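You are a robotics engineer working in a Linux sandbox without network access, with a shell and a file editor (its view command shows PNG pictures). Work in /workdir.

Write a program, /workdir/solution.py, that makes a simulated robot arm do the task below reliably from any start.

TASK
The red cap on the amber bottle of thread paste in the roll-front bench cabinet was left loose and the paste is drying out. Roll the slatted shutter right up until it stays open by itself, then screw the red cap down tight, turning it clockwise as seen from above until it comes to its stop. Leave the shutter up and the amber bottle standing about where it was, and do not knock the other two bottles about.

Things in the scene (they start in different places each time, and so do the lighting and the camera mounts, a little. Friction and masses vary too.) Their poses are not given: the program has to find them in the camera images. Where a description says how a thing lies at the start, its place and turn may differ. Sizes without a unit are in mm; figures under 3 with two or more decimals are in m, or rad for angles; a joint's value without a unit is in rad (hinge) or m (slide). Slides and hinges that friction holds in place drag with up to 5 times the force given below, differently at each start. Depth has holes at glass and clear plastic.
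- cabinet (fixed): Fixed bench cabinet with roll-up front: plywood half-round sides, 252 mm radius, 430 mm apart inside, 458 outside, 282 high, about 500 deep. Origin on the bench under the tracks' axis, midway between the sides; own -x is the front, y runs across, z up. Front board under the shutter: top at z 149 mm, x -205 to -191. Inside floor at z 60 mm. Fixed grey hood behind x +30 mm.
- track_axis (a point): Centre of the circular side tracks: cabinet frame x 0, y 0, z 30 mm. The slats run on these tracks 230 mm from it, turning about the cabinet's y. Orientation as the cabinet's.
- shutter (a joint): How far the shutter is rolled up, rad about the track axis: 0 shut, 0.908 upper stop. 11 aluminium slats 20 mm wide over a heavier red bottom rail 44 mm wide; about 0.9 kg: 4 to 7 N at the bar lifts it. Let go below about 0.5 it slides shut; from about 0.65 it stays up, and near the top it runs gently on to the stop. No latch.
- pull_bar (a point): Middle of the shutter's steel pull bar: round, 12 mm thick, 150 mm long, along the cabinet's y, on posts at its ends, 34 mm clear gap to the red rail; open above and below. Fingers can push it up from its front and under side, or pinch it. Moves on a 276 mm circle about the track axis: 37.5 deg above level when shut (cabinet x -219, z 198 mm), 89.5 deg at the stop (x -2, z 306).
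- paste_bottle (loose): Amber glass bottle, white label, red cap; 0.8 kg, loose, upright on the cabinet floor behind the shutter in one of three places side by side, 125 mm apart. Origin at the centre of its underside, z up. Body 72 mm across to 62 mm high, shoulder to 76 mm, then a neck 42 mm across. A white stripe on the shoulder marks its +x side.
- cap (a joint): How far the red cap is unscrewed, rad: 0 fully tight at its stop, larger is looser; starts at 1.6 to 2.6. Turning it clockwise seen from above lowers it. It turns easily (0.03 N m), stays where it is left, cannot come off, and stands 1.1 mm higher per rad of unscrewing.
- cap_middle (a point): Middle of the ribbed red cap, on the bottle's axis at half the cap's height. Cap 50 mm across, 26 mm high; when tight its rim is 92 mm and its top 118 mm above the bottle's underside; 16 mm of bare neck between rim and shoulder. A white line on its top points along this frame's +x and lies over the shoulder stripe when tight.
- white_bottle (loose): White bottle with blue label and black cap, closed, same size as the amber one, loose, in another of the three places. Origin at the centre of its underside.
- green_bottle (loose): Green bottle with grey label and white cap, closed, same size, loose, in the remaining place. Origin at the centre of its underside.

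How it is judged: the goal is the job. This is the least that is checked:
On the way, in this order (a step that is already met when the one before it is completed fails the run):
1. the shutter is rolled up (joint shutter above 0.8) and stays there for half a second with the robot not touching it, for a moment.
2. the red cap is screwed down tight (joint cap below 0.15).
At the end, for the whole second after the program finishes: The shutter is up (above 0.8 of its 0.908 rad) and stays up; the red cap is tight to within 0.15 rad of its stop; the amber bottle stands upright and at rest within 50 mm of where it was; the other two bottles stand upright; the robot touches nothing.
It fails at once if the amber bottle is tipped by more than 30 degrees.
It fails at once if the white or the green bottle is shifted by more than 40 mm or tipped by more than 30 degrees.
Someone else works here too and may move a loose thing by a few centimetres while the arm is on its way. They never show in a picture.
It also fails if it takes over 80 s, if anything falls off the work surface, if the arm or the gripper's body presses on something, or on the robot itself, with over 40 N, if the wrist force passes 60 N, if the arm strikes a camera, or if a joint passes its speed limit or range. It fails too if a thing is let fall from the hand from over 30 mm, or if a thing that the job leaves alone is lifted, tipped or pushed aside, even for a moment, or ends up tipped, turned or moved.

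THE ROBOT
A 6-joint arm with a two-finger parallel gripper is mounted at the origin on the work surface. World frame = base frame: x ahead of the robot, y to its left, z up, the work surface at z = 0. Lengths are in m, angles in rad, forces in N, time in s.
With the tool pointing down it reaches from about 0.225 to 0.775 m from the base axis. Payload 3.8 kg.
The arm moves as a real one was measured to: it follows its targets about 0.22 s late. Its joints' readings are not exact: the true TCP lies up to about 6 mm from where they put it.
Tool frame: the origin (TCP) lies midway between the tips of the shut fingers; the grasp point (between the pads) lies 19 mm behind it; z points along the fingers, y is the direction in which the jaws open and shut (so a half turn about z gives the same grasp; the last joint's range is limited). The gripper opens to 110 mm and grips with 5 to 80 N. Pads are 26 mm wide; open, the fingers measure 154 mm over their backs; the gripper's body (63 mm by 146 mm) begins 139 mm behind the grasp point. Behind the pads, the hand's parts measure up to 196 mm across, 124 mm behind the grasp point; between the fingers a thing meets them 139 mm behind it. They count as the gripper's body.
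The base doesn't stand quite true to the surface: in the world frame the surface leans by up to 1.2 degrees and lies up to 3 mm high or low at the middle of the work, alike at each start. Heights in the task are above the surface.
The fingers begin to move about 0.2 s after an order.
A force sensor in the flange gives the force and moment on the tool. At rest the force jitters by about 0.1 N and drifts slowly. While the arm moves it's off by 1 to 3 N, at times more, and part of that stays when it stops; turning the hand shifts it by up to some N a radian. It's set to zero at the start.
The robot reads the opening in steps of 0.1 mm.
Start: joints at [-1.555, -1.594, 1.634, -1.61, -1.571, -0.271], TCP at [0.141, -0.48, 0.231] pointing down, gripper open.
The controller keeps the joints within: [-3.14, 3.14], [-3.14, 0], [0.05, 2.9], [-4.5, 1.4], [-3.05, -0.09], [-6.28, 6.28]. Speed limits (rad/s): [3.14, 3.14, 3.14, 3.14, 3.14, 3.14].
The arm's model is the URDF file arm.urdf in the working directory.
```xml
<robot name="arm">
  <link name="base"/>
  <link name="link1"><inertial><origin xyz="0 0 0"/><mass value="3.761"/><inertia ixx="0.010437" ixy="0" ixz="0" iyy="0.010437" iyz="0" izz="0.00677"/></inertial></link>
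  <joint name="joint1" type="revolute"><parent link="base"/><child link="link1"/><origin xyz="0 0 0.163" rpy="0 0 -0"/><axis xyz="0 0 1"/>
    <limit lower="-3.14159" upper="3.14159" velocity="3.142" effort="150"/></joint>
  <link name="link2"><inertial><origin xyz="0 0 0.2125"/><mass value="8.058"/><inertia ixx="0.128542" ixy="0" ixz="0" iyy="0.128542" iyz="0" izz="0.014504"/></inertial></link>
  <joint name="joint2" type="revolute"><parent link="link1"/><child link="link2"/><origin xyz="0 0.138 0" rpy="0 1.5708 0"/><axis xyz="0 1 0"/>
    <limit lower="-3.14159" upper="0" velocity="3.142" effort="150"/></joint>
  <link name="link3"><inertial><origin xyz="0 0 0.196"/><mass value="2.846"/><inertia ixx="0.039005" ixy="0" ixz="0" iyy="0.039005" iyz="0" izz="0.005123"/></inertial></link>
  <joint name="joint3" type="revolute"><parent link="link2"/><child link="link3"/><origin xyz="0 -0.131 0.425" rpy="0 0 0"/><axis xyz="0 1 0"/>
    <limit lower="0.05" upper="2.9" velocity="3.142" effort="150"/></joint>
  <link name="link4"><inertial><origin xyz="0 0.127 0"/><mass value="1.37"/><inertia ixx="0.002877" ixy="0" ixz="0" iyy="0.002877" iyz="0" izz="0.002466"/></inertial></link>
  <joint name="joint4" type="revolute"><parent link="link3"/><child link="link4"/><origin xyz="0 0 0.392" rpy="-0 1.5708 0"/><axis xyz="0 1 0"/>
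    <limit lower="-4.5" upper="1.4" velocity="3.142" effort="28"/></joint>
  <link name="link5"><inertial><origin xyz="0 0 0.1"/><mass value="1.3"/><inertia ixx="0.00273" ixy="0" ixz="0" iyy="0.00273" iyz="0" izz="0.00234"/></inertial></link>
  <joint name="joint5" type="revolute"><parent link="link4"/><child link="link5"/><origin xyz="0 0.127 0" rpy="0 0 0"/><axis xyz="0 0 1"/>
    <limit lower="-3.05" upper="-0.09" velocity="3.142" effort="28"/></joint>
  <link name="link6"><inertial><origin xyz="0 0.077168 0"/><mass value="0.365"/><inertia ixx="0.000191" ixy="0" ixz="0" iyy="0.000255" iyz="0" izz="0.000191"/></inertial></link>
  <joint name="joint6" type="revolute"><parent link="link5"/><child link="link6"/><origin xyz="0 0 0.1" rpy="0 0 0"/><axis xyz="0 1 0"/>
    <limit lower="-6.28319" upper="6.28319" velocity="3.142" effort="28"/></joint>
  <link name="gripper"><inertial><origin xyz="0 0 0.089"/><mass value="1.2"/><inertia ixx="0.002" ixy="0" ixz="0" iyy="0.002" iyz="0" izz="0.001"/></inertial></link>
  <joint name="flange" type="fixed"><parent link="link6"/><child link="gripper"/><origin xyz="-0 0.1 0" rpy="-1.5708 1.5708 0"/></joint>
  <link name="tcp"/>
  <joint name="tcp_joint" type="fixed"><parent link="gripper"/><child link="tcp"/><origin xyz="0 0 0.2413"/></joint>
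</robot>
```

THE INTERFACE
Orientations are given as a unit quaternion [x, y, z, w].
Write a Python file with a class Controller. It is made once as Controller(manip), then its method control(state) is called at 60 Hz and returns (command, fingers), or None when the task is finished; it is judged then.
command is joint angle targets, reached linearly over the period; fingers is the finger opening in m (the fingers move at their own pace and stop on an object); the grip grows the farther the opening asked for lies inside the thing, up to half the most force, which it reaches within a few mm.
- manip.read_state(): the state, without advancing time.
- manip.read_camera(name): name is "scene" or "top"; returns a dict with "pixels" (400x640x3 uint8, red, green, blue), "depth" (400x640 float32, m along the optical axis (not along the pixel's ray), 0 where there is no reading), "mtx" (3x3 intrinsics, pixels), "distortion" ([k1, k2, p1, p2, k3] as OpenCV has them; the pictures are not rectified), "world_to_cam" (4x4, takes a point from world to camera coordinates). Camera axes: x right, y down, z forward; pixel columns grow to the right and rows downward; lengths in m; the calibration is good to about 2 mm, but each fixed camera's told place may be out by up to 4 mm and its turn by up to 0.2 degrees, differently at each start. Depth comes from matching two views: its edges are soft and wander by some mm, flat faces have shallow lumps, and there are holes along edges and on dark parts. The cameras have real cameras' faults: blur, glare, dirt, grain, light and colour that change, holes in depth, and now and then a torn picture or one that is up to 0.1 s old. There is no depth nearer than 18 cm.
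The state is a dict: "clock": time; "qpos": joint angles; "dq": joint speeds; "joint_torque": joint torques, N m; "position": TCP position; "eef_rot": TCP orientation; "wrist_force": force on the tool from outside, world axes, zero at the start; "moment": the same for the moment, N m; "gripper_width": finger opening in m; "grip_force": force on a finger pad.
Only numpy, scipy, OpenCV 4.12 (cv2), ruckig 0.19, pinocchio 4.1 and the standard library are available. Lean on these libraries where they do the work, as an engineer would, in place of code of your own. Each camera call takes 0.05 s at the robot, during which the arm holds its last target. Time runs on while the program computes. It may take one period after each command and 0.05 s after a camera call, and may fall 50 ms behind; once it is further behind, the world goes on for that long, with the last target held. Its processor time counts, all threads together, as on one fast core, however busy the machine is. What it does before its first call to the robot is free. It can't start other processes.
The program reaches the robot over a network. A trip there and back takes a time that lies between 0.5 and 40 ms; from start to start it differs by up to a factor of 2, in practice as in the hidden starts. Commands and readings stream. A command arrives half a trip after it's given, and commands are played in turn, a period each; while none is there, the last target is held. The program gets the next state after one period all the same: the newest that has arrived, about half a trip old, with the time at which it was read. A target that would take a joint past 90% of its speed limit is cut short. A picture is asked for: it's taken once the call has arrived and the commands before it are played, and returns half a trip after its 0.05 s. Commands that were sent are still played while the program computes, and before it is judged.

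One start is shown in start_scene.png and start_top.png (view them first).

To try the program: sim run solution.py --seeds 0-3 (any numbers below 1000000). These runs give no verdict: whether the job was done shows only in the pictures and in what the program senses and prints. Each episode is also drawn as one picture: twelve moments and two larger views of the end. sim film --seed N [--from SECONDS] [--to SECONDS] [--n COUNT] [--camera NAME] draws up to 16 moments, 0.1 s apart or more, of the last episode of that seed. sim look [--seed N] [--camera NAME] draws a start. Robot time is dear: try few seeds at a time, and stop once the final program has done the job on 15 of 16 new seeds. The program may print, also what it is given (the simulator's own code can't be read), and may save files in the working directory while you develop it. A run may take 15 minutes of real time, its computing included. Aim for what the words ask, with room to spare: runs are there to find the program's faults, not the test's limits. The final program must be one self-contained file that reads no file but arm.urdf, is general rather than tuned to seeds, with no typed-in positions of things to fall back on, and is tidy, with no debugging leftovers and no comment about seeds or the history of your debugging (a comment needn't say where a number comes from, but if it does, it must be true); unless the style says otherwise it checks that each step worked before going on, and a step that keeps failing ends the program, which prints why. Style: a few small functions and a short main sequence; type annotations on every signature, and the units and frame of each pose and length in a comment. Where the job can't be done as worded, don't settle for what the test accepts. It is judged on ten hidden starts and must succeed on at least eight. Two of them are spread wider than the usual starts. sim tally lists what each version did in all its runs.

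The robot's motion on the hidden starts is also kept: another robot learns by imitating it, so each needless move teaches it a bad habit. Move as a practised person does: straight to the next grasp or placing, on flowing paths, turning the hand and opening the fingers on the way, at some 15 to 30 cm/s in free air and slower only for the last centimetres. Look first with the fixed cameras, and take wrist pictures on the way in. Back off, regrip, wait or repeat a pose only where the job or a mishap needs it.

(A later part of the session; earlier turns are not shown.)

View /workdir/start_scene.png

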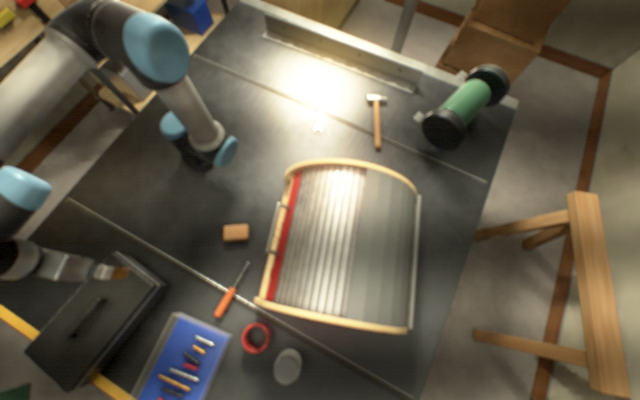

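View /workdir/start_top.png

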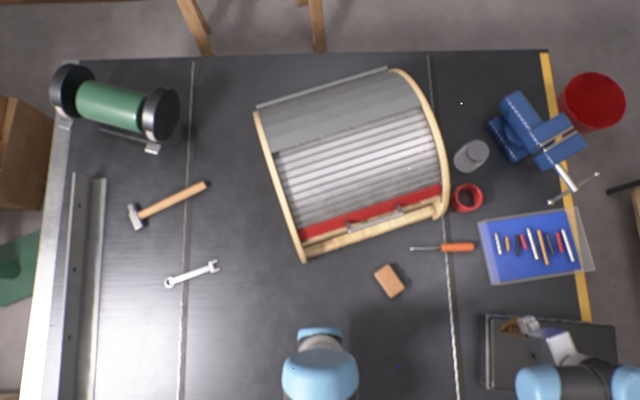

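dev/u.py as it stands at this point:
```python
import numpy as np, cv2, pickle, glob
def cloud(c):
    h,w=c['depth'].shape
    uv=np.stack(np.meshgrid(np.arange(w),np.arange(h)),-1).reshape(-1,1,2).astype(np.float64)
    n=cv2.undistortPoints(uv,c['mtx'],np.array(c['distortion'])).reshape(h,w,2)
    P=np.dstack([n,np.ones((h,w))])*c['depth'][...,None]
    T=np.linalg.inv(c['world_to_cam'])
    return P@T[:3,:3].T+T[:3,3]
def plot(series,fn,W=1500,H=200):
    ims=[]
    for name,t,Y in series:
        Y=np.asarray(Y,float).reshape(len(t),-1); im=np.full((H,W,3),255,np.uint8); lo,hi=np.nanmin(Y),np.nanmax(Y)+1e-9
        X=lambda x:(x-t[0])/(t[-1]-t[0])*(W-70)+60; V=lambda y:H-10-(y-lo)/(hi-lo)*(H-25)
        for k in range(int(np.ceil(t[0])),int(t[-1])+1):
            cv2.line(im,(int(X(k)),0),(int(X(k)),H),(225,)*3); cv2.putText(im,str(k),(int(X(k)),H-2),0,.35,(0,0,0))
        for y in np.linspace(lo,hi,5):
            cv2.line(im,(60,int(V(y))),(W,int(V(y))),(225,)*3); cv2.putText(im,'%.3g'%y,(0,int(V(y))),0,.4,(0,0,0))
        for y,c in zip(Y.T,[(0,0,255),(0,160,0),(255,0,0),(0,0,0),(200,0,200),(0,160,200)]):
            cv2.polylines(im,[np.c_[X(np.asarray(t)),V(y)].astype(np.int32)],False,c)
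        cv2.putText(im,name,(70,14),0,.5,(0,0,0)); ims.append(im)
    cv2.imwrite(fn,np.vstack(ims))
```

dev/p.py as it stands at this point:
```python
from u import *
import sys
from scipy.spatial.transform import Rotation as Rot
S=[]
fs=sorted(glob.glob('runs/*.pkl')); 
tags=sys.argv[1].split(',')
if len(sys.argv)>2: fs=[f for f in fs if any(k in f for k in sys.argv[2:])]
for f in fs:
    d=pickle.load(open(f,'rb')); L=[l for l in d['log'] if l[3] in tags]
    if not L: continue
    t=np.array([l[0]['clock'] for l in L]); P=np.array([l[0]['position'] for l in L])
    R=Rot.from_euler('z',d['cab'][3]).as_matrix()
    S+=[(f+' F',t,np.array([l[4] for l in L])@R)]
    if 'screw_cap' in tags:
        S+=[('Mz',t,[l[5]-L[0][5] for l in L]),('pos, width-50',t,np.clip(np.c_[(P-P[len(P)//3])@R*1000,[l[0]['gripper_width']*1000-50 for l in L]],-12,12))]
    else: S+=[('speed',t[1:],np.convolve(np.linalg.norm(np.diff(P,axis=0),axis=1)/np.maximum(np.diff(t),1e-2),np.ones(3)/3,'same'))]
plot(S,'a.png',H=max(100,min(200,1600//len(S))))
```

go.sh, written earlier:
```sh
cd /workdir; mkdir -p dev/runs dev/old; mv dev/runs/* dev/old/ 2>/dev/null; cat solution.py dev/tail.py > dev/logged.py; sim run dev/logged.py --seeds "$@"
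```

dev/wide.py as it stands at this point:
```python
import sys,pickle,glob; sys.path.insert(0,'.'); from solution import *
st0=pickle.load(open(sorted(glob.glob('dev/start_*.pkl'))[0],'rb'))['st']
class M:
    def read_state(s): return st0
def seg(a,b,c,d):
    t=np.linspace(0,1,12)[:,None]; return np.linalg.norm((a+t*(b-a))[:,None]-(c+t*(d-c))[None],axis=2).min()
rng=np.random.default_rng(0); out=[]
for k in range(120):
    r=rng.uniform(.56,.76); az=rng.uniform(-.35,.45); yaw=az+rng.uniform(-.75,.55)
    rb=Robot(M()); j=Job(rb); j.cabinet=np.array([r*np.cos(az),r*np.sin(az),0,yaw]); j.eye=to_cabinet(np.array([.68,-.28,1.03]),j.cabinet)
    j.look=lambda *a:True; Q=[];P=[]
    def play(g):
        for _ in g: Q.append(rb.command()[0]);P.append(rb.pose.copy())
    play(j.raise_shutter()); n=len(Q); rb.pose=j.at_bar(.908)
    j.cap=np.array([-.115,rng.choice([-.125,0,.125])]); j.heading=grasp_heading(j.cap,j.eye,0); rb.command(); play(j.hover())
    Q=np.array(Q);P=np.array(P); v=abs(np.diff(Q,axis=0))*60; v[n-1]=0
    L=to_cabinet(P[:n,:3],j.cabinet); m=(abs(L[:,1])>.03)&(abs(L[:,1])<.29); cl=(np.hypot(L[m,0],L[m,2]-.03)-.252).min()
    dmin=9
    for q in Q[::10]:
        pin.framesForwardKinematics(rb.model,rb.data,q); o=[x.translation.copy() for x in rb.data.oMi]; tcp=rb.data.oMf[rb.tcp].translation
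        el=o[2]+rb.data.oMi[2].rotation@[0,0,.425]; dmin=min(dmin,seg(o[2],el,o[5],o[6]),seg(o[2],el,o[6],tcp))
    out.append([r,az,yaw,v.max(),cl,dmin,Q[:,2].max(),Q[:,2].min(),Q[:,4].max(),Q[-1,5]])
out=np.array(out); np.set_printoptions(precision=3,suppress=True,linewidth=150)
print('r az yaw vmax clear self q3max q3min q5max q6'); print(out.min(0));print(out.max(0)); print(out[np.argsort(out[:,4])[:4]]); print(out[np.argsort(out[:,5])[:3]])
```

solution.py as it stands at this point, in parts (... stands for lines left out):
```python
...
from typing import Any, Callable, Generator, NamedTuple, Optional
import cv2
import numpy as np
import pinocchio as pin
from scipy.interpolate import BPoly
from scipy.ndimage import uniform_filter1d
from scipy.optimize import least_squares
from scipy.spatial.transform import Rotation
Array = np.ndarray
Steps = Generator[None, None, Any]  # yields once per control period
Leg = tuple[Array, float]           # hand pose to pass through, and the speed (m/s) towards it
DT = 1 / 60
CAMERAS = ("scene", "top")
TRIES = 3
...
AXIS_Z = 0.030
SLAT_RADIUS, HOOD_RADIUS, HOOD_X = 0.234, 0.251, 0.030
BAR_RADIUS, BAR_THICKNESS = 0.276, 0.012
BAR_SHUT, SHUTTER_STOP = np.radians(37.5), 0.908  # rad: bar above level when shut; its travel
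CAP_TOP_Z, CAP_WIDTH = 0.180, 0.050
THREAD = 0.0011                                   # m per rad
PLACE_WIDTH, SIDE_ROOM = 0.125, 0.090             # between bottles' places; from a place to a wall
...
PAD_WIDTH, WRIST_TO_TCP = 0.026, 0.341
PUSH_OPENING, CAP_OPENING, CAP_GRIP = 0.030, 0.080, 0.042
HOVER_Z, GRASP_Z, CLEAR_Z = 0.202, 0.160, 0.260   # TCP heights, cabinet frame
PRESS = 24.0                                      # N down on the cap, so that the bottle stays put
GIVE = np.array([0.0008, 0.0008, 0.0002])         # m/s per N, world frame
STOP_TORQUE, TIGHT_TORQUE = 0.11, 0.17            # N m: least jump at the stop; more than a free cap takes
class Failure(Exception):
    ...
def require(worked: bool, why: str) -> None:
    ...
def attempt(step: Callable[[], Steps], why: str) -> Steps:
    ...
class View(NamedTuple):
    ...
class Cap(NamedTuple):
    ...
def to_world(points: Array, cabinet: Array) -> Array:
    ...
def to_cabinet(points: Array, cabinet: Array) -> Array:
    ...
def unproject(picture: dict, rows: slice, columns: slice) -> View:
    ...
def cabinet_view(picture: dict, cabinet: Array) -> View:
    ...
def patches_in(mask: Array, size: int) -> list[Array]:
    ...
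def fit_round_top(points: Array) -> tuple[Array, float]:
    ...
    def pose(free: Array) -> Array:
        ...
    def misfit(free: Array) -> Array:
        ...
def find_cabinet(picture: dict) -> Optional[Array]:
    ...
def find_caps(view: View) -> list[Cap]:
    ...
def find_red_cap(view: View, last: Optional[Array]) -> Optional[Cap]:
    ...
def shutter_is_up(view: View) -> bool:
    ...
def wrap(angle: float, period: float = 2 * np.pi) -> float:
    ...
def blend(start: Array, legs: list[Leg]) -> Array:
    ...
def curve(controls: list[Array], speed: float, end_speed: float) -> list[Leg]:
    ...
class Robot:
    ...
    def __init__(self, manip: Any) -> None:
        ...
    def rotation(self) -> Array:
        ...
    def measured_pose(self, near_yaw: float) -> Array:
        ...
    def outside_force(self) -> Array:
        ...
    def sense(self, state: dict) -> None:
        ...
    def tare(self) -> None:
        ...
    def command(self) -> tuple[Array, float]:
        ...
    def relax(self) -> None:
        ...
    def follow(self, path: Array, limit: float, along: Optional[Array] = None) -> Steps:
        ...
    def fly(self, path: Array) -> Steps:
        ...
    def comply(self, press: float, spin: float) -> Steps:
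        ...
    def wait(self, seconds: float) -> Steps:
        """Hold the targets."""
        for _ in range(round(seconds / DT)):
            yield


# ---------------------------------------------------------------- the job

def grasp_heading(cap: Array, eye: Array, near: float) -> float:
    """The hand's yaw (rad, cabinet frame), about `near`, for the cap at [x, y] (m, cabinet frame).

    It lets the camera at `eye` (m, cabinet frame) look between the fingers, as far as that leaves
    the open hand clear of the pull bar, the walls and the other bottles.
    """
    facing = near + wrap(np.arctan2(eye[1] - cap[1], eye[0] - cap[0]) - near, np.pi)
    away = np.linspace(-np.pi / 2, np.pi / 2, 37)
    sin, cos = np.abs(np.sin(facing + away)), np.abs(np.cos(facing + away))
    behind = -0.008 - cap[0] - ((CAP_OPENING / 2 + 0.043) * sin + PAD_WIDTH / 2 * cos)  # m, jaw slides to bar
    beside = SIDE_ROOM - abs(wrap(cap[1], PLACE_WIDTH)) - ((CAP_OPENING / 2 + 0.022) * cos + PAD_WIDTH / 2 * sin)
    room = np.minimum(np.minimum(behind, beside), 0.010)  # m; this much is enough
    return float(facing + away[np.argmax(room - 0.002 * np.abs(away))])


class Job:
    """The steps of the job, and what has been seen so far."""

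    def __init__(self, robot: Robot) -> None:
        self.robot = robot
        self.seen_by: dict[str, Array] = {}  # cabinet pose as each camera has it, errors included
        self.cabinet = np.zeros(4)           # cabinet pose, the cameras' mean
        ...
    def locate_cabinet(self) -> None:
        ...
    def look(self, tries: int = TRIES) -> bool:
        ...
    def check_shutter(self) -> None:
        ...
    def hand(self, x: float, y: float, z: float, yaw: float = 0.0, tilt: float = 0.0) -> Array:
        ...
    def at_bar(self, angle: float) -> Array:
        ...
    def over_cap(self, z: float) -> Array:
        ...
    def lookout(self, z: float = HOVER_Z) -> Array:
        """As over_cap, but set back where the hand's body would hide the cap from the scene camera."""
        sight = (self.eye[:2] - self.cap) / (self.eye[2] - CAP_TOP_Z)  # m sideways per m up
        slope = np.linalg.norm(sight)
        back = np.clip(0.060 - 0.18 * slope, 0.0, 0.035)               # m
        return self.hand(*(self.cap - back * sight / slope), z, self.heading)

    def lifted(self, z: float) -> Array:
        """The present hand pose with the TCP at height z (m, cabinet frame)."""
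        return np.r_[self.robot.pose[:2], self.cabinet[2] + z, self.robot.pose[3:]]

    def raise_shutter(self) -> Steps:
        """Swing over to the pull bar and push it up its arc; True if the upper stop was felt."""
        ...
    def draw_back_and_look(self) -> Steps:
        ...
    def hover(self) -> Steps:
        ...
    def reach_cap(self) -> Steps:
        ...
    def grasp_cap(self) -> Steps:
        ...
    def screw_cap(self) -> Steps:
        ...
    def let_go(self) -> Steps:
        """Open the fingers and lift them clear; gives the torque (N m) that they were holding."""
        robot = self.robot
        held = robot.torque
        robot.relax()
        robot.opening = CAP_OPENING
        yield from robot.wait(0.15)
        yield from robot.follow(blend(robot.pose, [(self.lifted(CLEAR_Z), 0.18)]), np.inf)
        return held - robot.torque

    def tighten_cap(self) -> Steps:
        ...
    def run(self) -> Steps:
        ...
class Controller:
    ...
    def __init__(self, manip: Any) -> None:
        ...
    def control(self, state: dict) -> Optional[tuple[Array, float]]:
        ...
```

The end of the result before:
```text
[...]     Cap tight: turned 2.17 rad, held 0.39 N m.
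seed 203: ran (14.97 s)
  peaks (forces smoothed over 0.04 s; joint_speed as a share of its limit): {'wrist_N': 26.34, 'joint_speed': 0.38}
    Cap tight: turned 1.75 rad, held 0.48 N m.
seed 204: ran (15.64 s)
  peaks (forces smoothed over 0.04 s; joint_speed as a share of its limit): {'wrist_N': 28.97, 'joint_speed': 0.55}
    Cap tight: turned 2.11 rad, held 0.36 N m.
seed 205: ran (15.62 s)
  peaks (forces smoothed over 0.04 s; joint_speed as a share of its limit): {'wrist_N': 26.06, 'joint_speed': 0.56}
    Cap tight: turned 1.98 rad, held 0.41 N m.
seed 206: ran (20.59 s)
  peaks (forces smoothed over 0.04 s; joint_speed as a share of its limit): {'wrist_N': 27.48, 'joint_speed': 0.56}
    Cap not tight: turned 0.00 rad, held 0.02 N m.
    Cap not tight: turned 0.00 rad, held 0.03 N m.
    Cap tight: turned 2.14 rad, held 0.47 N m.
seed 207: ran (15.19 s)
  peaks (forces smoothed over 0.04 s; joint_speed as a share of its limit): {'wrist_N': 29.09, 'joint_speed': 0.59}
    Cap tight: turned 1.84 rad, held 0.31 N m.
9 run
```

```bash
cd /workdir; bash dev/go.sh 206; sim film --seed 206 --from 6 --to 14 --n 16; cd dev; python3 - <<'E'
from u import *
from scipy.spatial.transform import Rotation as Rot
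d=pickle.load(open(glob.glob('runs/*')[0],'rb')); L=[l for l in d['log'] if 5.5<l[0]['clock']<18]; cab=d['cab']
t=np.array([l[0]['clock'] for l in L]); R=Rot.from_euler('z',cab[3]).as_matrix(); P=(np.array([l[0]['position'] for l in L])-cab[:3])@R
plot([('F',t,np.clip(np.array([l[4] for l in L])@R,-15,15)),('rawF',t,np.clip(np.array([l[0]['wrist_force'] for l in L])@R,-15,15)),('M',t,np.clip(np.array([l[0]['moment'] for l in L])@R,-1.5,1.5)),('z',t,P[:,2]),('xy',t,P[:,:2]),('w',t,[l[0]['gripper_width'] for l in L]),('yaw',t,[l[1][3]-cab[3] for l in L])],'a.png')
E
```

View /workdir/dev/a.png

```text
seed 206: ran (20.59 s)
  peaks (forces smoothed over 0.04 s; joint_speed as a share of its limit): {'wrist_N': 27.48, 'joint_speed': 0.56}
  printed:
    look 5.45 True [-104.8   -6.1] True
    look 7.70 True [-105.5   -5.8] True
    held 0.02 q6 1.15
    Cap not tight: turned 0.00 rad, held 0.02 N m.
    look 10.08 True [-105.2   -5.8] True
    held 0.03 q6 1.15
    Cap not tight: turned 0.00 rad, held 0.03 N m.
    look 12.47 True [-106.1   -7.9] True
    held 0.47 q6 3.26
    Cap tight: turned 2.14 rad, held 0.47 N m.
    look 19.11 False [-106.1   -7.9] True
    raise_shutter@0.0 reach_cap@6.3 grasp_cap@7.7 let_go@8.4 reach_cap@9.3 grasp_cap@10.1 let_go@10.8 reach_cap@11.7 grasp_cap@12.5 screw_cap@14.7 let_go@18.0 @19.1
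    turned 2.14 {'scene': [0.707, 0.034, -0.004, 0.014], 'top': [0.711, 0.041, -0.01, 0.022]}
seed 206 drawn, picture: /workdir/pics/film_53_206.png
1 run
picture: /workdir/pics/part_1_206.png
```

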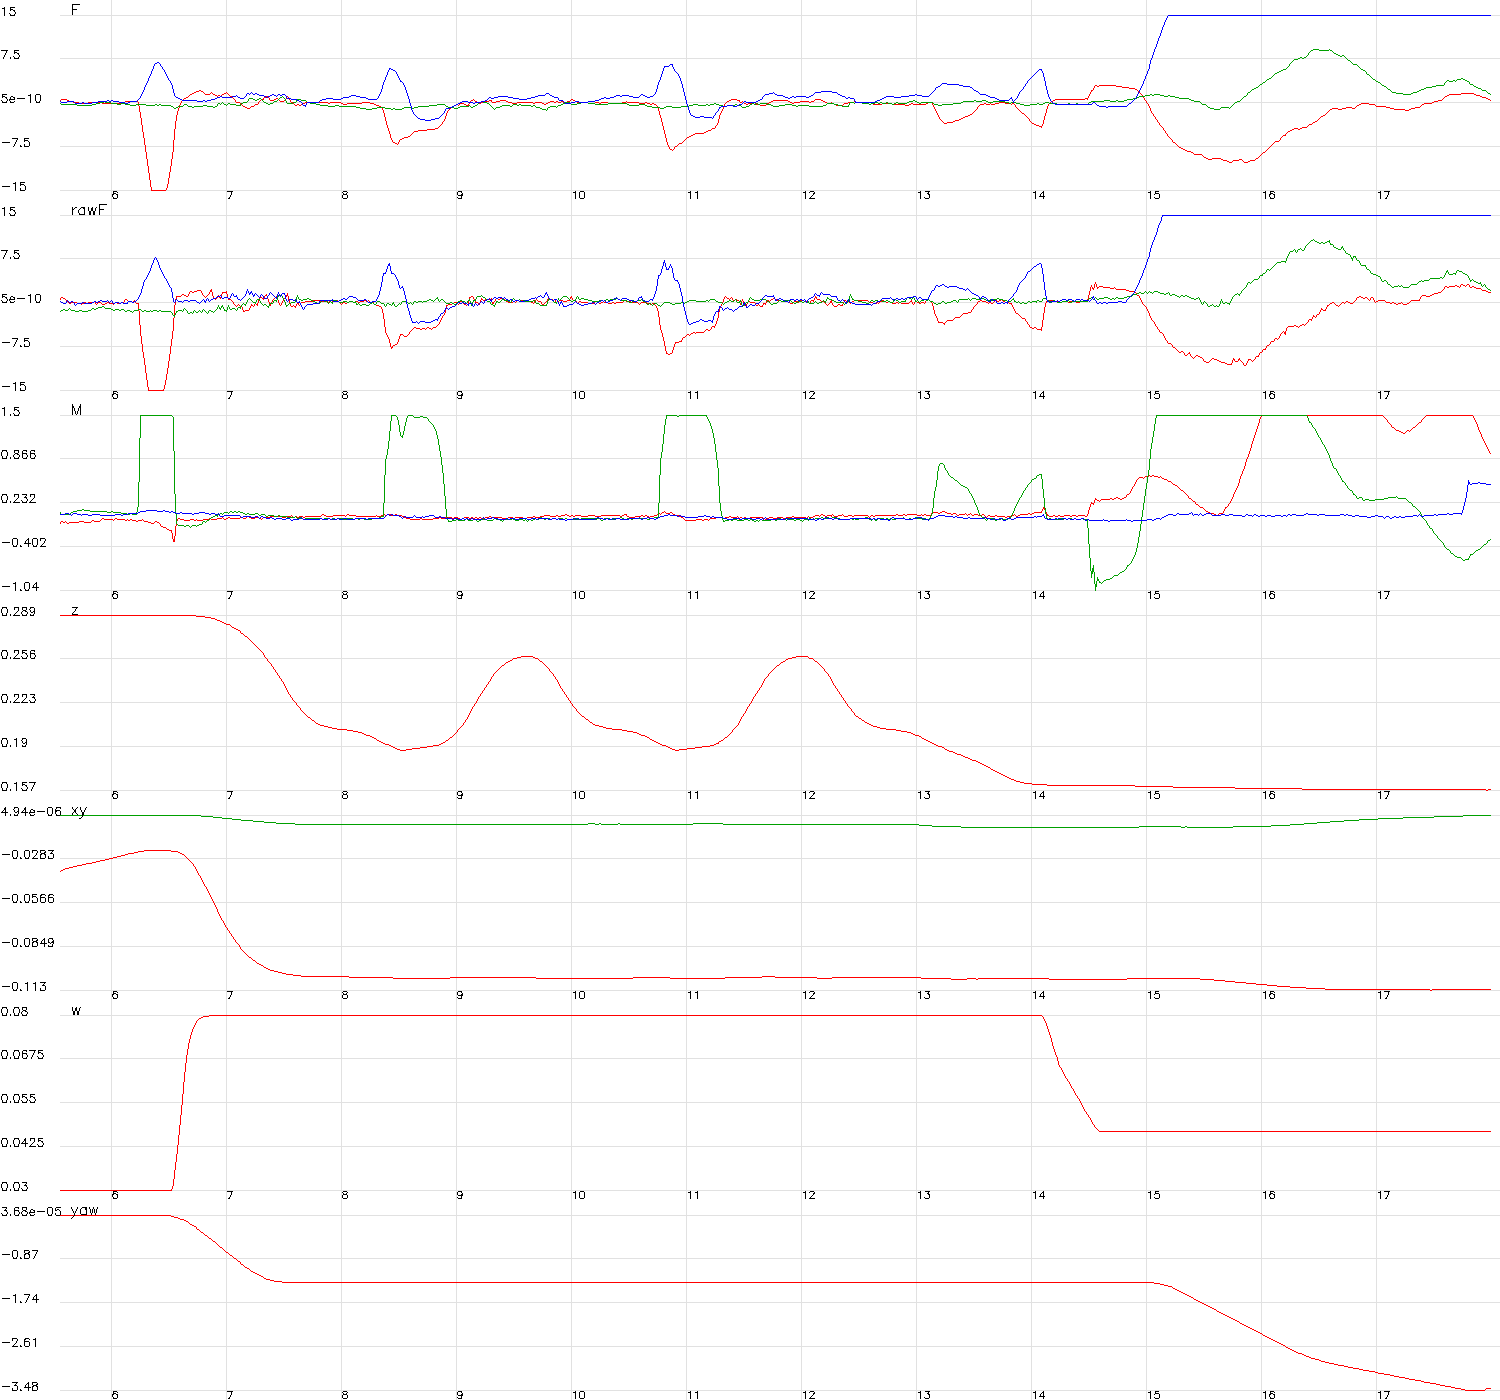

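```bash
cd /workdir; python3 - <<'E'
s=open('solution.py').read()
def rep(a,b):
    global s
    assert s.count(a)==1,a
    s=s.replace(a,b)
def between(a,b,new):
    global s
    i=s.index(a); j=s.index(b,i); s=s[:i]+new+s[j:]
between("def grasp_heading","class Job:",'''def clearance(start: Array, end: Array, size: Array, yaws: Array) -> Array:
    """For each hand yaw (rad), the gap (m) between a line and a box round the hand's axis, from above.

    The line's ends are [x, y] in m from that axis; size is the box's [thickness, length along the jaws].
    """
    x, y = np.linspace(start, end, 60).T
    cos, sin = np.cos(yaws)[:, None], np.sin(yaws)[:, None]
    return np.maximum(np.abs(cos * x + sin * y) - size[0] / 2, np.abs(cos * y - sin * x) - size[1] / 2).min(axis=1)


def grasp_heading(cap: Array, eye: Array, near: float) -> float:
    """The hand's yaw (rad, cabinet frame), about `near`, for the cap at [x, y] (m, cabinet frame).

    It lets the camera at `eye` (m, cabinet frame) look between the fingers, as far as that leaves
    the open hand clear of the shutter, the walls and the other bottles.
    """
    away = np.linspace(-np.pi / 2, np.pi / 2, 37)
    yaws = near + wrap(np.arctan2(eye[1] - cap[1], eye[0] - cap[0]) - near, np.pi) + away
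    fingers, slides = np.array([0.032, CAP_OPENING + 0.044]), np.array([0.064, CAP_OPENING + 0.090])  # m
    place = PLACE_WIDTH * np.round(cap[1] / PLACE_WIDTH)
    # Lines in m, cabinet frame, drawn in a little for the error in what is seen.
    obstacles = [((-0.015, -0.08), (-0.015, 0.08), slides),   # pull bar
                 ((-0.030, -0.21), (-0.030, 0.21), fingers)]  # bottom rail
    obstacles += [((-0.2, y), (0.0, y), fingers) for y in (place - SIDE_ROOM, place + SIDE_ROOM)]
    room = np.min([clearance(start - cap, end - cap, size, yaws) for start, end, size in obstacles], axis=0)
    return float(yaws[np.argmax(np.minimum(room, 0.008) - 0.002 * np.abs(away))])


''')
between("        sight = (self.eye","    def lifted",'''        ahead = np.array([np.cos(self.heading), np.sin(self.heading)])
        slope = ahead @ (self.eye[:2] - self.cap) / (self.eye[2] - CAP_TOP_Z)  # of the sight line, from upright
        back = np.sign(slope) * np.clip(0.060 - 0.18 * abs(slope), 0.0, 0.035)  # m
        return self.hand(*(self.cap - back * ahead), z, self.heading)

''')
rep('''        robot.relax()
        robot.opening = CAP_OPENING
''','''        robot.relax()
        robot.opening = min(robot.state["gripper_width"] + 0.018, CAP_OPENING)
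''')
open('solution.py','w').write(s)
E
cat > dev/geo.py <<'E'
import sys,pickle,glob; sys.path.insert(0,'.'); from solution import *
st0=pickle.load(open(sorted(glob.glob('dev/start_*.pkl'))[0],'rb'))['st']
class M:
    def read_state(s): return st0
rng=np.random.default_rng(1); out=[]
for k in range(300):
    r=rng.uniform(.58,.74); az=rng.uniform(-.25,.35); yaw=az+rng.uniform(-.65,.55)
    rb=Robot(M()); j=Job(rb); j.cabinet=np.array([r*np.cos(az),r*np.sin(az),0,yaw]); j.eye=to_cabinet(np.array([.68,-.28,1.03]),j.cabinet)
    rb.pose=j.at_bar(.908); j.cap=np.array([rng.uniform(-.122,-.100),rng.choice([-.125,0,.125])+rng.uniform(-.01,.01)]); j.heading=grasp_heading(j.cap,j.eye,0)
    P=[rb.pose.copy() for _ in j.hover()]; n=len(P)
    P+=list(blend(rb.pose,[(j.over_cap(.189),.08),(j.over_cap(.16),.05)])); P=np.array(P)
    L=to_cabinet(P[:,:3],j.cabinet); Y=P[:,3]-yaw; bar=np.array([[-.015,-.08],[-.015,.08]]); f=[];sl=[]
    for l,y in zip(L,Y):
        if l[0]<-.035: f.append(clearance(*(bar+[.007,0]-l[:2]),np.array([.026,.124]),np.array([y]))[0])
        if l[2]<.197: sl.append(clearance(*(bar-l[:2]),np.array([.064,.17]),np.array([y]))[0])
    face=np.arctan2(*(j.eye[:2]-j.cap)[::-1])
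    out.append([yaw,*j.cap,j.heading,wrap(j.heading-face,np.pi),np.linalg.norm(j.lookout()[:2]-j.over_cap(.2)[:2]),min(f),min(sl),n/60])
out=np.array(out); np.set_printoptions(precision=3,suppress=True,linewidth=150)
print('yaw x y heading off back finger slides T'); print(out.min(0));print(out.max(0)); print(out[np.argsort(out[:,7])[:6]]); print(out[np.argsort(-abs(out[:,4]))[:4]])
E
python3 dev/geo.py; bash dev/go.sh 206,1,13 | grep -v drawn; cd dev; python3 p.py reach_cap,grasp_cap,screw_cap,let_go
```

View /workdir/dev/a.png

```text
yaw x y heading off back finger slides T
[-0.825 -0.122 -0.135 -1.641 -0.873  0.     0.011 -0.001  1.167]
[ 0.842 -0.1    0.135  2.495  0.96   0.035  0.016  0.078  1.983]
[[ 0.519 -0.101 -0.122  1.518  0.175  0.03   0.013 -0.001  1.533]
 [ 0.424 -0.104  0.009  0.637 -0.873  0.023  0.014  0.002  1.167]
 [ 0.508 -0.109 -0.005 -1.609 -0.087  0.     0.012  0.008  1.55 ]
 [ 0.723 -0.101  0.002  0.641 -0.349  0.     0.015  0.008  1.183]
 [-0.092 -0.115  0.    -1.072  0.     0.     0.013  0.008  1.333]
 [-0.101 -0.108 -0.001 -0.763  0.262  0.     0.014  0.008  1.217]]
[[ 0.425 -0.103  0.002  2.495  0.96   0.012  0.011  0.008  1.983]
 [ 0.192 -0.104  0.003 -0.647  0.873  0.016  0.013  0.009  1.217]
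 [ 0.136 -0.104  0.005 -0.674  0.873  0.     0.014  0.008  1.2  ]
 [ 0.174 -0.103 -0.006 -0.612  0.873  0.027  0.015  0.01   1.233]]
seed 206: ran (15.62 s)
  peaks (forces smoothed over 0.04 s; joint_speed as a share of its limit): {'wrist_N': 26.32, 'joint_speed': 0.4}
  printed:
    look 5.45 True [-104.8   -6.1] True
    look 7.47 True [-104.9   -6.7] True
    held 0.44 q6 2.56
    Cap tight: turned 2.14 rad, held 0.44 N m.
    look 14.13 False [-104.9   -6.7] True
    raise_shutter@0.0 reach_cap@6.3 grasp_cap@7.5 screw_cap@9.7 let_go@13.0 @14.1
    turned 2.14 {'scene': [0.707, 0.034, -0.004, 0.014], 'top': [0.711, 0.041, -0.01, 0.022]}
seed 1: ran (15.67 s)
  peaks (forces smoothed over 0.04 s; joint_speed as a share of its limit): {'wrist_N': 25.06, 'joint_speed': 0.57}
  printed:
    look 5.67 True [-113.1    0. ] True
    look 8.09 True [-113.4    0.9] True
    held 0.40 q6 3.21
    Cap tight: turned 1.93 rad, held 0.40 N m.
    look 14.27 True [-111.6   -1.5] True
    raise_shutter@0.0 reach_cap@6.6 grasp_cap@8.1 screw_cap@10.3 let_go@13.1 @14.3
    turned 1.93 {'scene': [0.617, 0.153, -0.0, 0.107], 'top': [0.612, 0.165, -0.001, 0.112]}
seed 13: ran (16.36 s)
  peaks (forces smoothed over 0.04 s; joint_speed as a share of its limit): {'wrist_N': 26.12, 'joint_speed': 0.55}
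  printed:
    look 5.48 True [-119.     7.3] True
    look 7.46 True [-119.1    8.2] True
    held 0.48 q6 3.56
    Cap tight: turned 2.54 rad, held 0.48 N m.
    look 14.97 True [-120.3    6.1] True
    raise_shutter@0.0 reach_cap@6.1 grasp_cap@7.5 screw_cap@9.7 let_go@13.8 @15.0
    turned 2.54 {'scene': [0.652, 0.075, -0.004, 0.019], 'top': [0.659, 0.082, -0.001, 0.029]}
3 run
```

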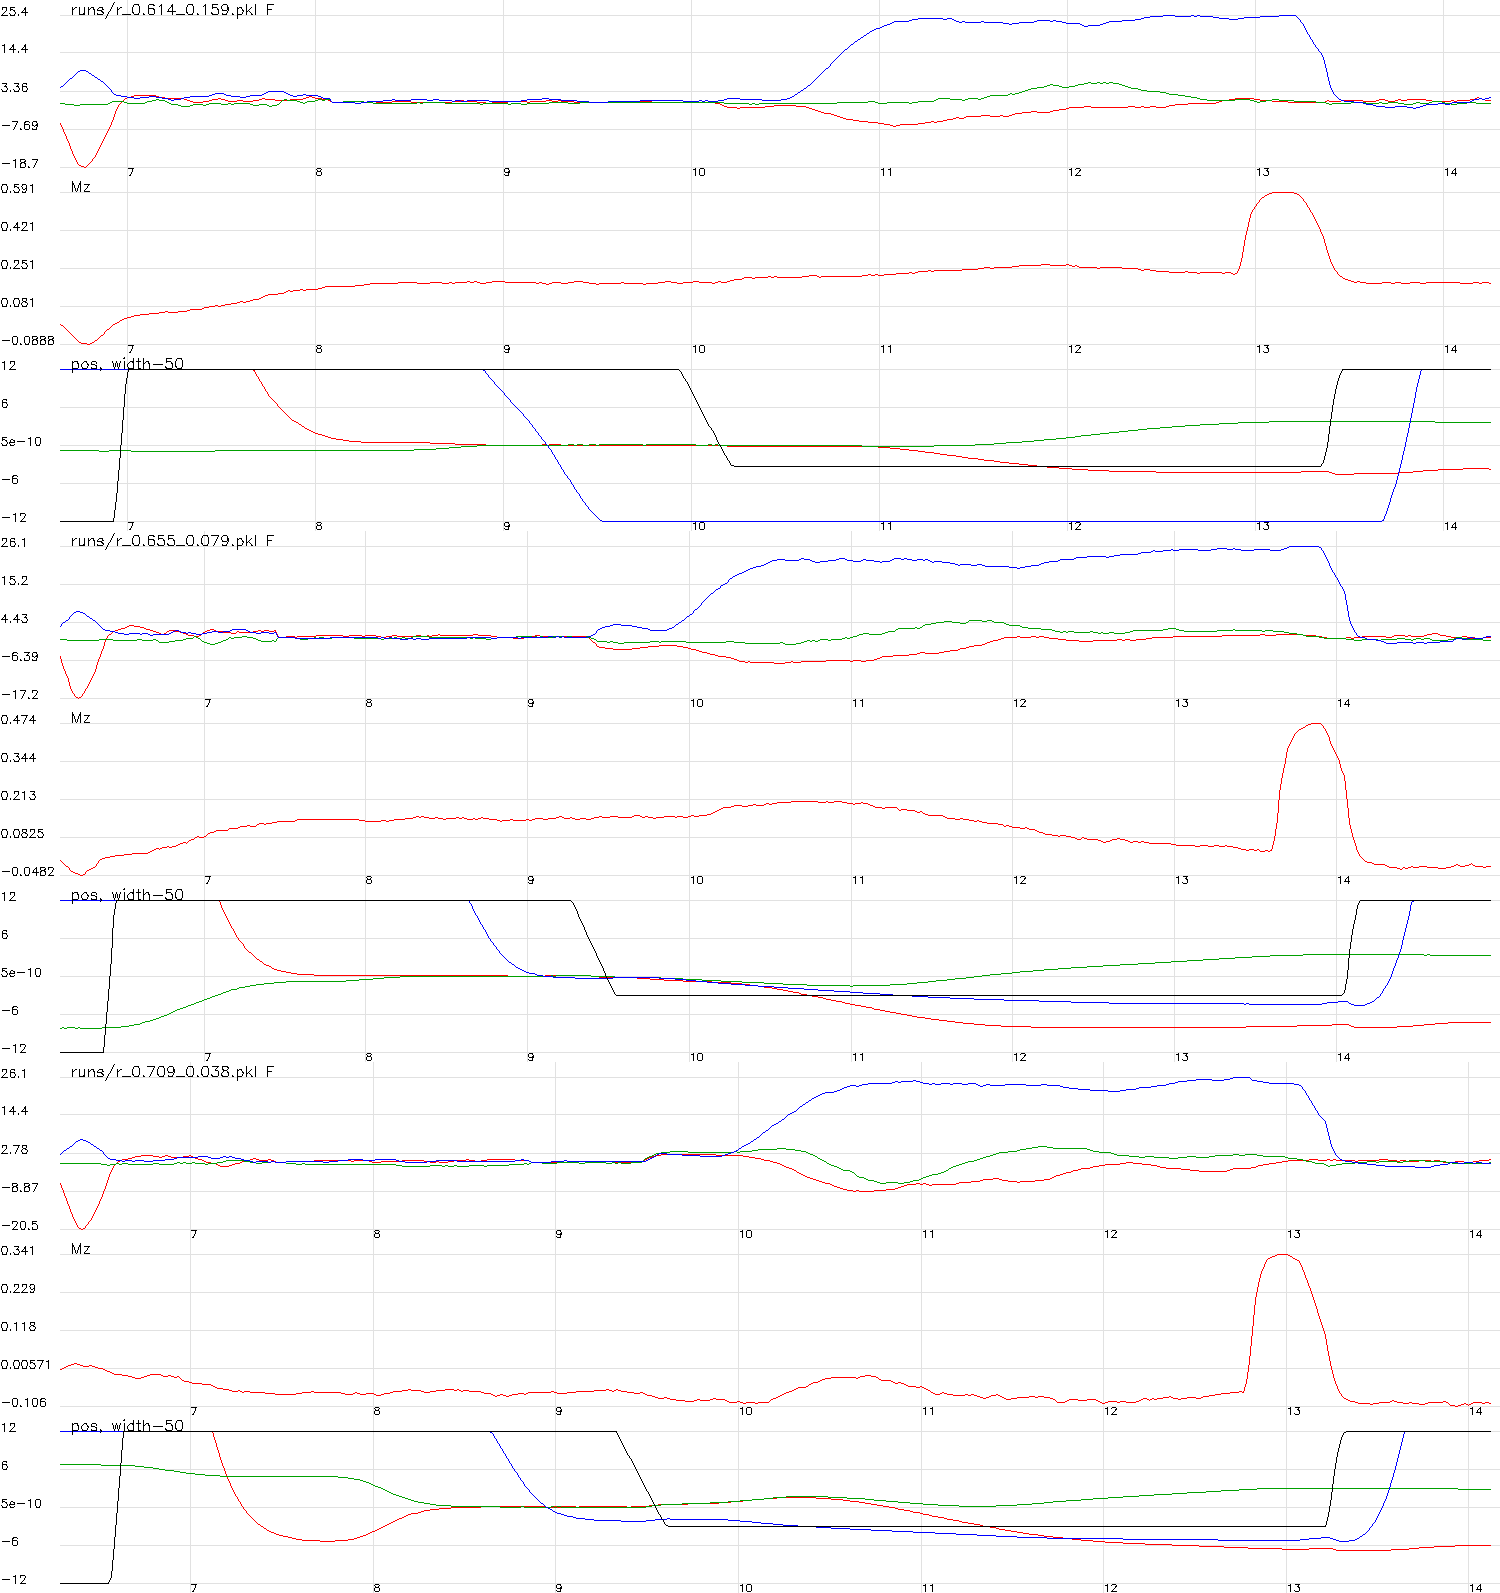

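```bash
cd /workdir; python3 - <<'E'
s=open('solution.py').read()
a="    return float(yaws[np.argmax(np.minimum(room, 0.008) - 0.002 * np.abs(away))])\n"
assert a in s
s=s.replace(a,"""    # Enough room counts first, then the camera's sight, then turning little.
    return float(yaws[np.argmax(np.minimum(room, 0.008) - 0.002 * np.abs(away) - 0.001 * np.abs(yaws - near))])
""")
open('solution.py','w').write(s)
E
python3 dev/geo.py | head -3; sim run solution.py --seeds 300-307 | grep -v -e printed -e drawn
```

```text
yaw x y heading off back finger slides T
[-0.825 -0.122 -0.135 -1.609 -0.96   0.     0.012  0.002  1.167]
[ 0.842 -0.1    0.135  1.649  0.873  0.035  0.016  0.078  1.6  ]
seed 300: ran (16.57 s)
  peaks (forces smoothed over 0.04 s; joint_speed as a share of its limit): {'wrist_N': 25.41, 'joint_speed': 0.45}
    Cap tight: turned 1.83 rad, held 0.48 N m.
seed 301: ran (15.38 s)
  peaks (forces smoothed over 0.04 s; joint_speed as a share of its limit): {'wrist_N': 26.07, 'joint_speed': 0.5}
    Cap tight: turned 2.16 rad, held 0.43 N m.
seed 302: ran (16.7 s)
  peaks (forces smoothed over 0.04 s; joint_speed as a share of its limit): {'wrist_N': 25.77, 'joint_speed': 0.63}
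    Cap tight: turned 2.65 rad, held 0.48 N m.
seed 303: ran (16.51 s)
  peaks (forces smoothed over 0.04 s; joint_speed as a share of its limit): {'wrist_N': 31.75, 'joint_speed': 0.45}
    Cap tight: turned 2.67 rad, held 0.48 N m.
seed 304: ran (17.02 s)
  peaks (forces smoothed over 0.04 s; joint_speed as a share of its limit): {'wrist_N': 26.17, 'joint_speed': 0.38}
    Cap tight: turned 2.64 rad, held 0.40 N m.
seed 305: ran (14.97 s)
  peaks (forces smoothed over 0.04 s; joint_speed as a share of its limit): {'wrist_N': 26.86, 'joint_speed': 0.53}
    Cap tight: turned 1.87 rad, held 0.51 N m.
seed 306: ran (16.72 s)
  peaks (forces smoothed over 0.04 s; joint_speed as a share of its limit): {'wrist_N': 27.98, 'joint_speed': 0.63}
    Cap tight: turned 2.60 rad, held 0.45 N m.
seed 307: ran (16.35 s)
  peaks (forces smoothed over 0.04 s; joint_speed as a share of its limit): {'wrist_N': 26.45, 'joint_speed': 0.47}
    Cap tight: turned 2.41 rad, held 0.42 N m.
8 run
```

```bash
cd /workdir; sim run solution.py --seeds 308-315 | grep -v -e printed -e drawn; sim tally solution.py | tail -5; python3 - <<'E'
import cv2,glob,numpy as np
o=[]
for s in range(300,316):
    I=cv2.imread(sorted(glob.glob(f'pics/film_*_{s}.png'))[-1]); c=cv2.resize(I[745:1045,760:1120],(480,400),interpolation=cv2.INTER_CUBIC); cv2.putText(c,str(s),(5,25),0,.8,(0,255,255),2); o.append(c)
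cv2.imwrite('dev/b.png',np.vstack([np.hstack(o[i:i+4]) for i in range(0,16,4)]))
E
grep -n -i -E "seed|debug|pickle|open\(" solution.py; wc -l solution.py
```

View /workdir/dev/b.png

```text
seed 308: ran (16.62 s)
  peaks (forces smoothed over 0.04 s; joint_speed as a share of its limit): {'wrist_N': 26.21, 'joint_speed': 0.55}
    Cap tight: turned 2.50 rad, held 0.45 N m.
seed 309: ran (15.17 s)
  peaks (forces smoothed over 0.04 s; joint_speed as a share of its limit): {'wrist_N': 25.57, 'joint_speed': 0.48}
    Cap tight: turned 1.93 rad, held 0.51 N m.
seed 310: ran (15.22 s)
  peaks (forces smoothed over 0.04 s; joint_speed as a share of its limit): {'wrist_N': 27.18, 'joint_speed': 0.4}
    Cap tight: turned 1.81 rad, held 0.38 N m.
seed 311: ran (16.29 s)
  peaks (forces smoothed over 0.04 s; joint_speed as a share of its limit): {'wrist_N': 25.01, 'joint_speed': 0.48}
    Cap tight: turned 2.35 rad, held 0.33 N m.
seed 312: ran (17.23 s)
  peaks (forces smoothed over 0.04 s; joint_speed as a share of its limit): {'wrist_N': 27.75, 'joint_speed': 0.38}
    Cap tight: turned 2.61 rad, held 0.39 N m.
seed 313: ran (15.88 s)
  peaks (forces smoothed over 0.04 s; joint_speed as a share of its limit): {'wrist_N': 25.64, 'joint_speed': 0.46}
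    Cap tight: turned 2.26 rad, held 0.55 N m.
seed 314: ran (15.52 s)
  peaks (forces smoothed over 0.04 s; joint_speed as a share of its limit): {'wrist_N': 28.82, 'joint_speed': 0.57}
    Cap tight: turned 1.94 rad, held 0.41 N m.
seed 315: ran (16.8 s)
  peaks (forces smoothed over 0.04 s; joint_speed as a share of its limit): {'wrist_N': 26.59, 'joint_speed': 0.52}
    Cap tight: turned 2.57 rad, held 0.51 N m.
8 run
version 7, solution.py: 16 runs, on seeds 100-115; peak wrist force 31 N, highest fall 0 mm, largest shift of a thing to be left alone 1 mm
version 8, solution.py: 9 runs, on seeds 115,200-207; peak wrist force 29 N, highest fall 0 mm, largest shift of a thing to be left alone 4 mm
version 9, dev/logged.py: 1 runs, on seeds 206; peak wrist force 28 N, highest fall 0 mm, largest shift of a thing to be left alone 0 mm
version 10, dev/logged.py: 3 runs, on seeds 1,13,206; peak wrist force 26 N, highest fall 0 mm, largest shift of a thing to be left alone 0 mm
version 11, solution.py as it stands: 16 runs, on seeds 300-315; peak wrist force 32 N, highest fall 0 mm, largest shift of a thing to be left alone 0 mm
559 solution.py
```

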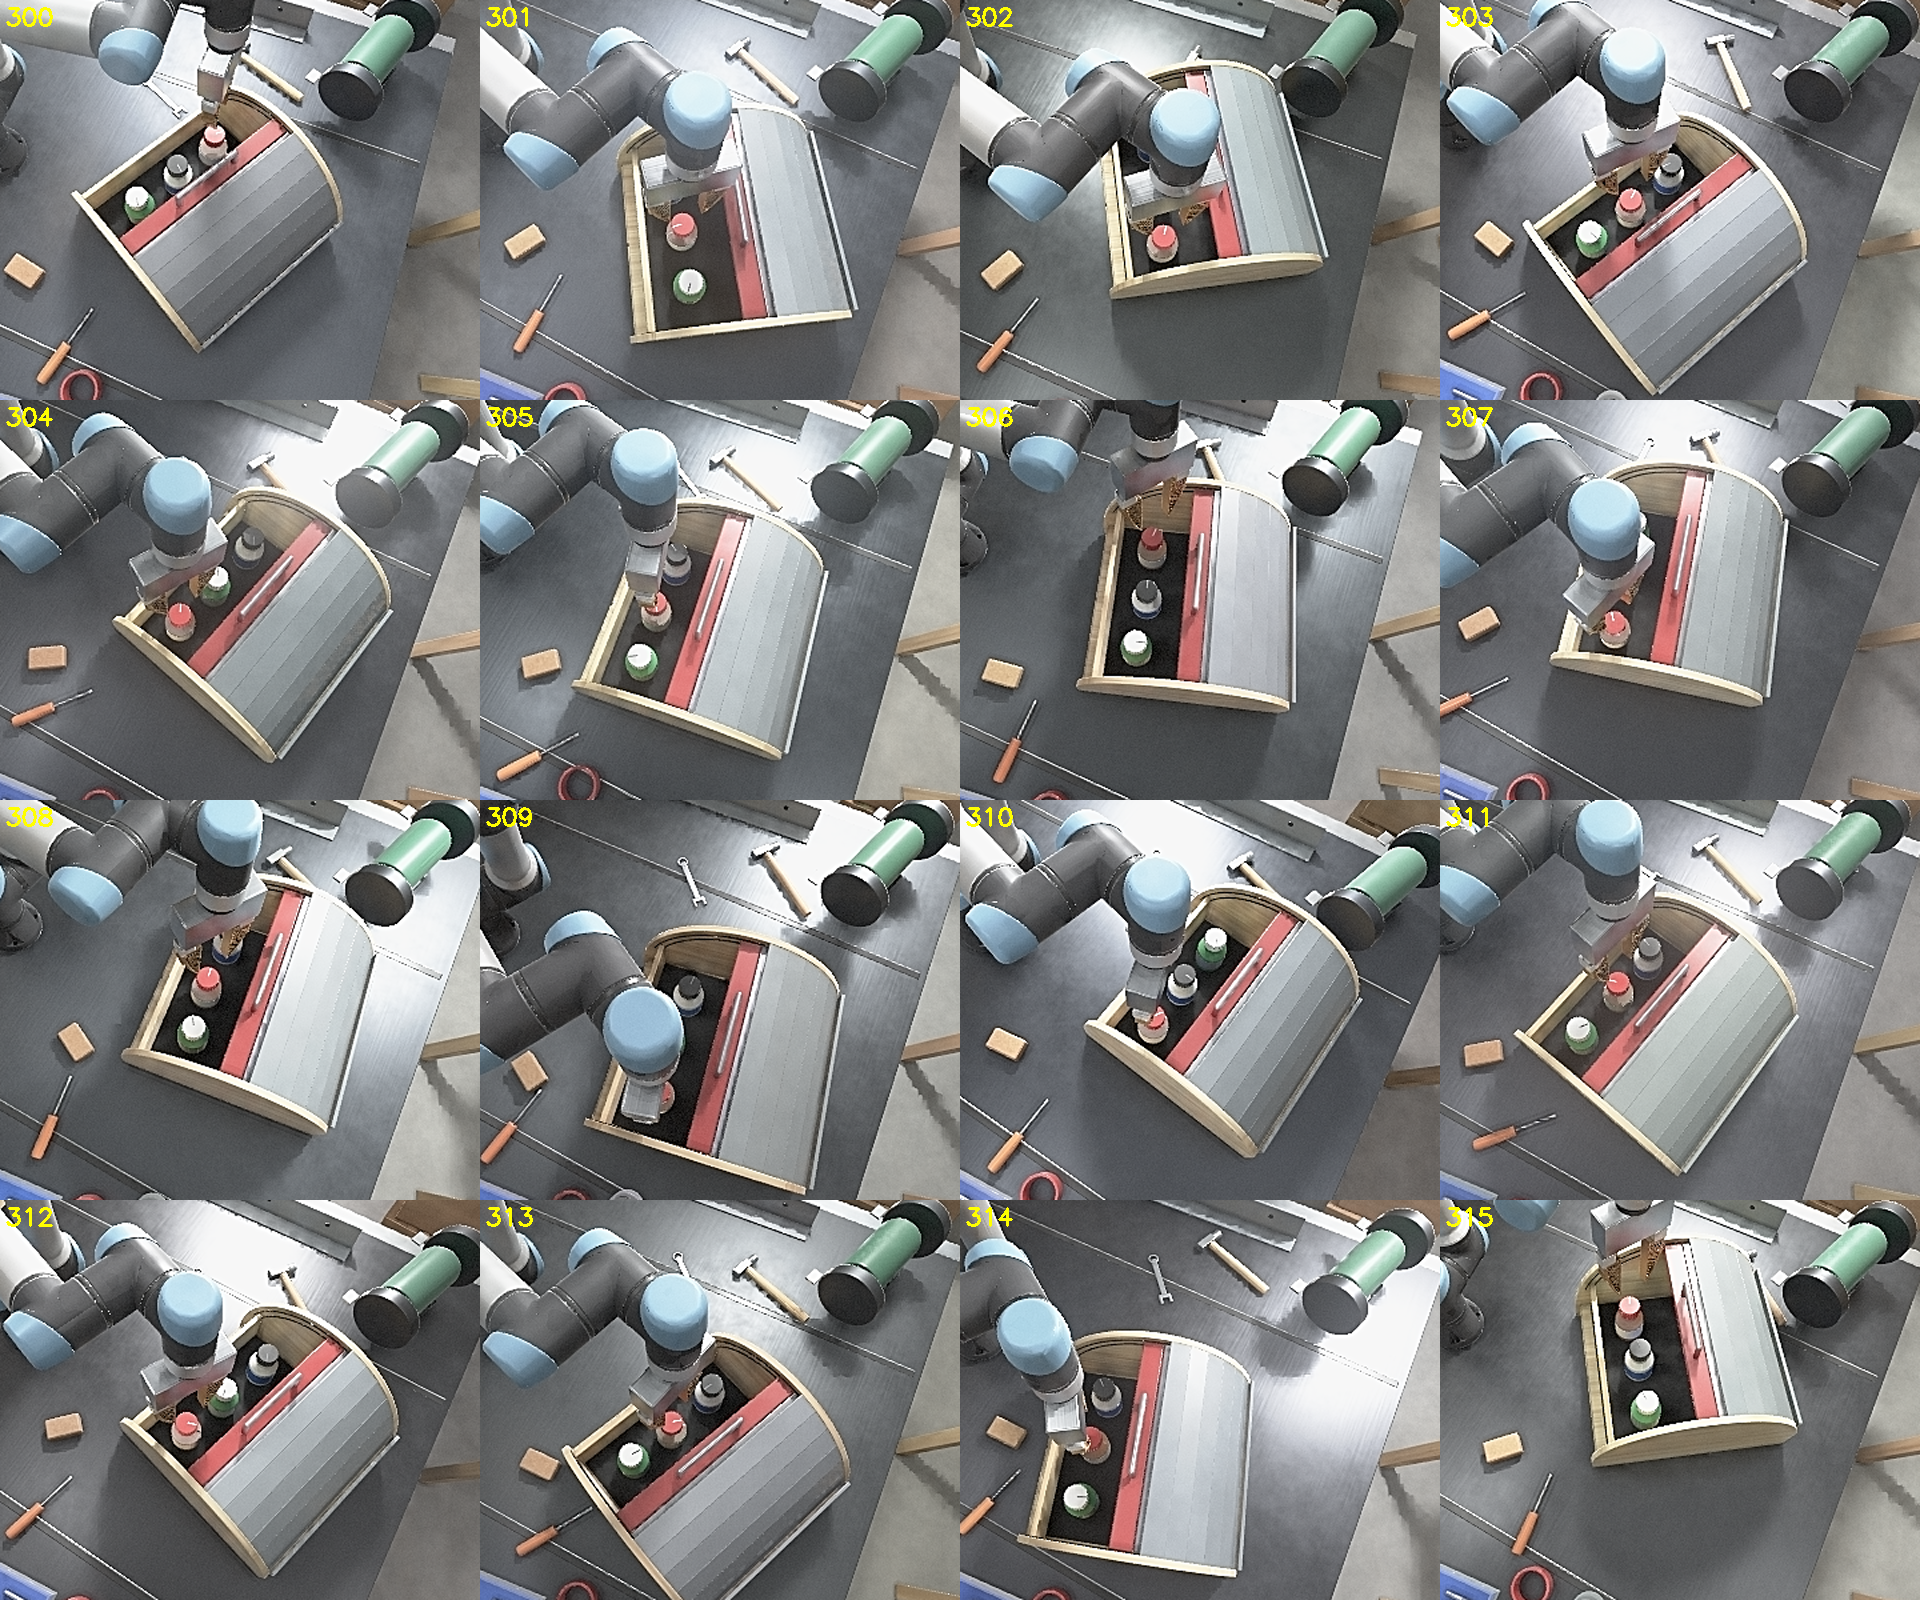

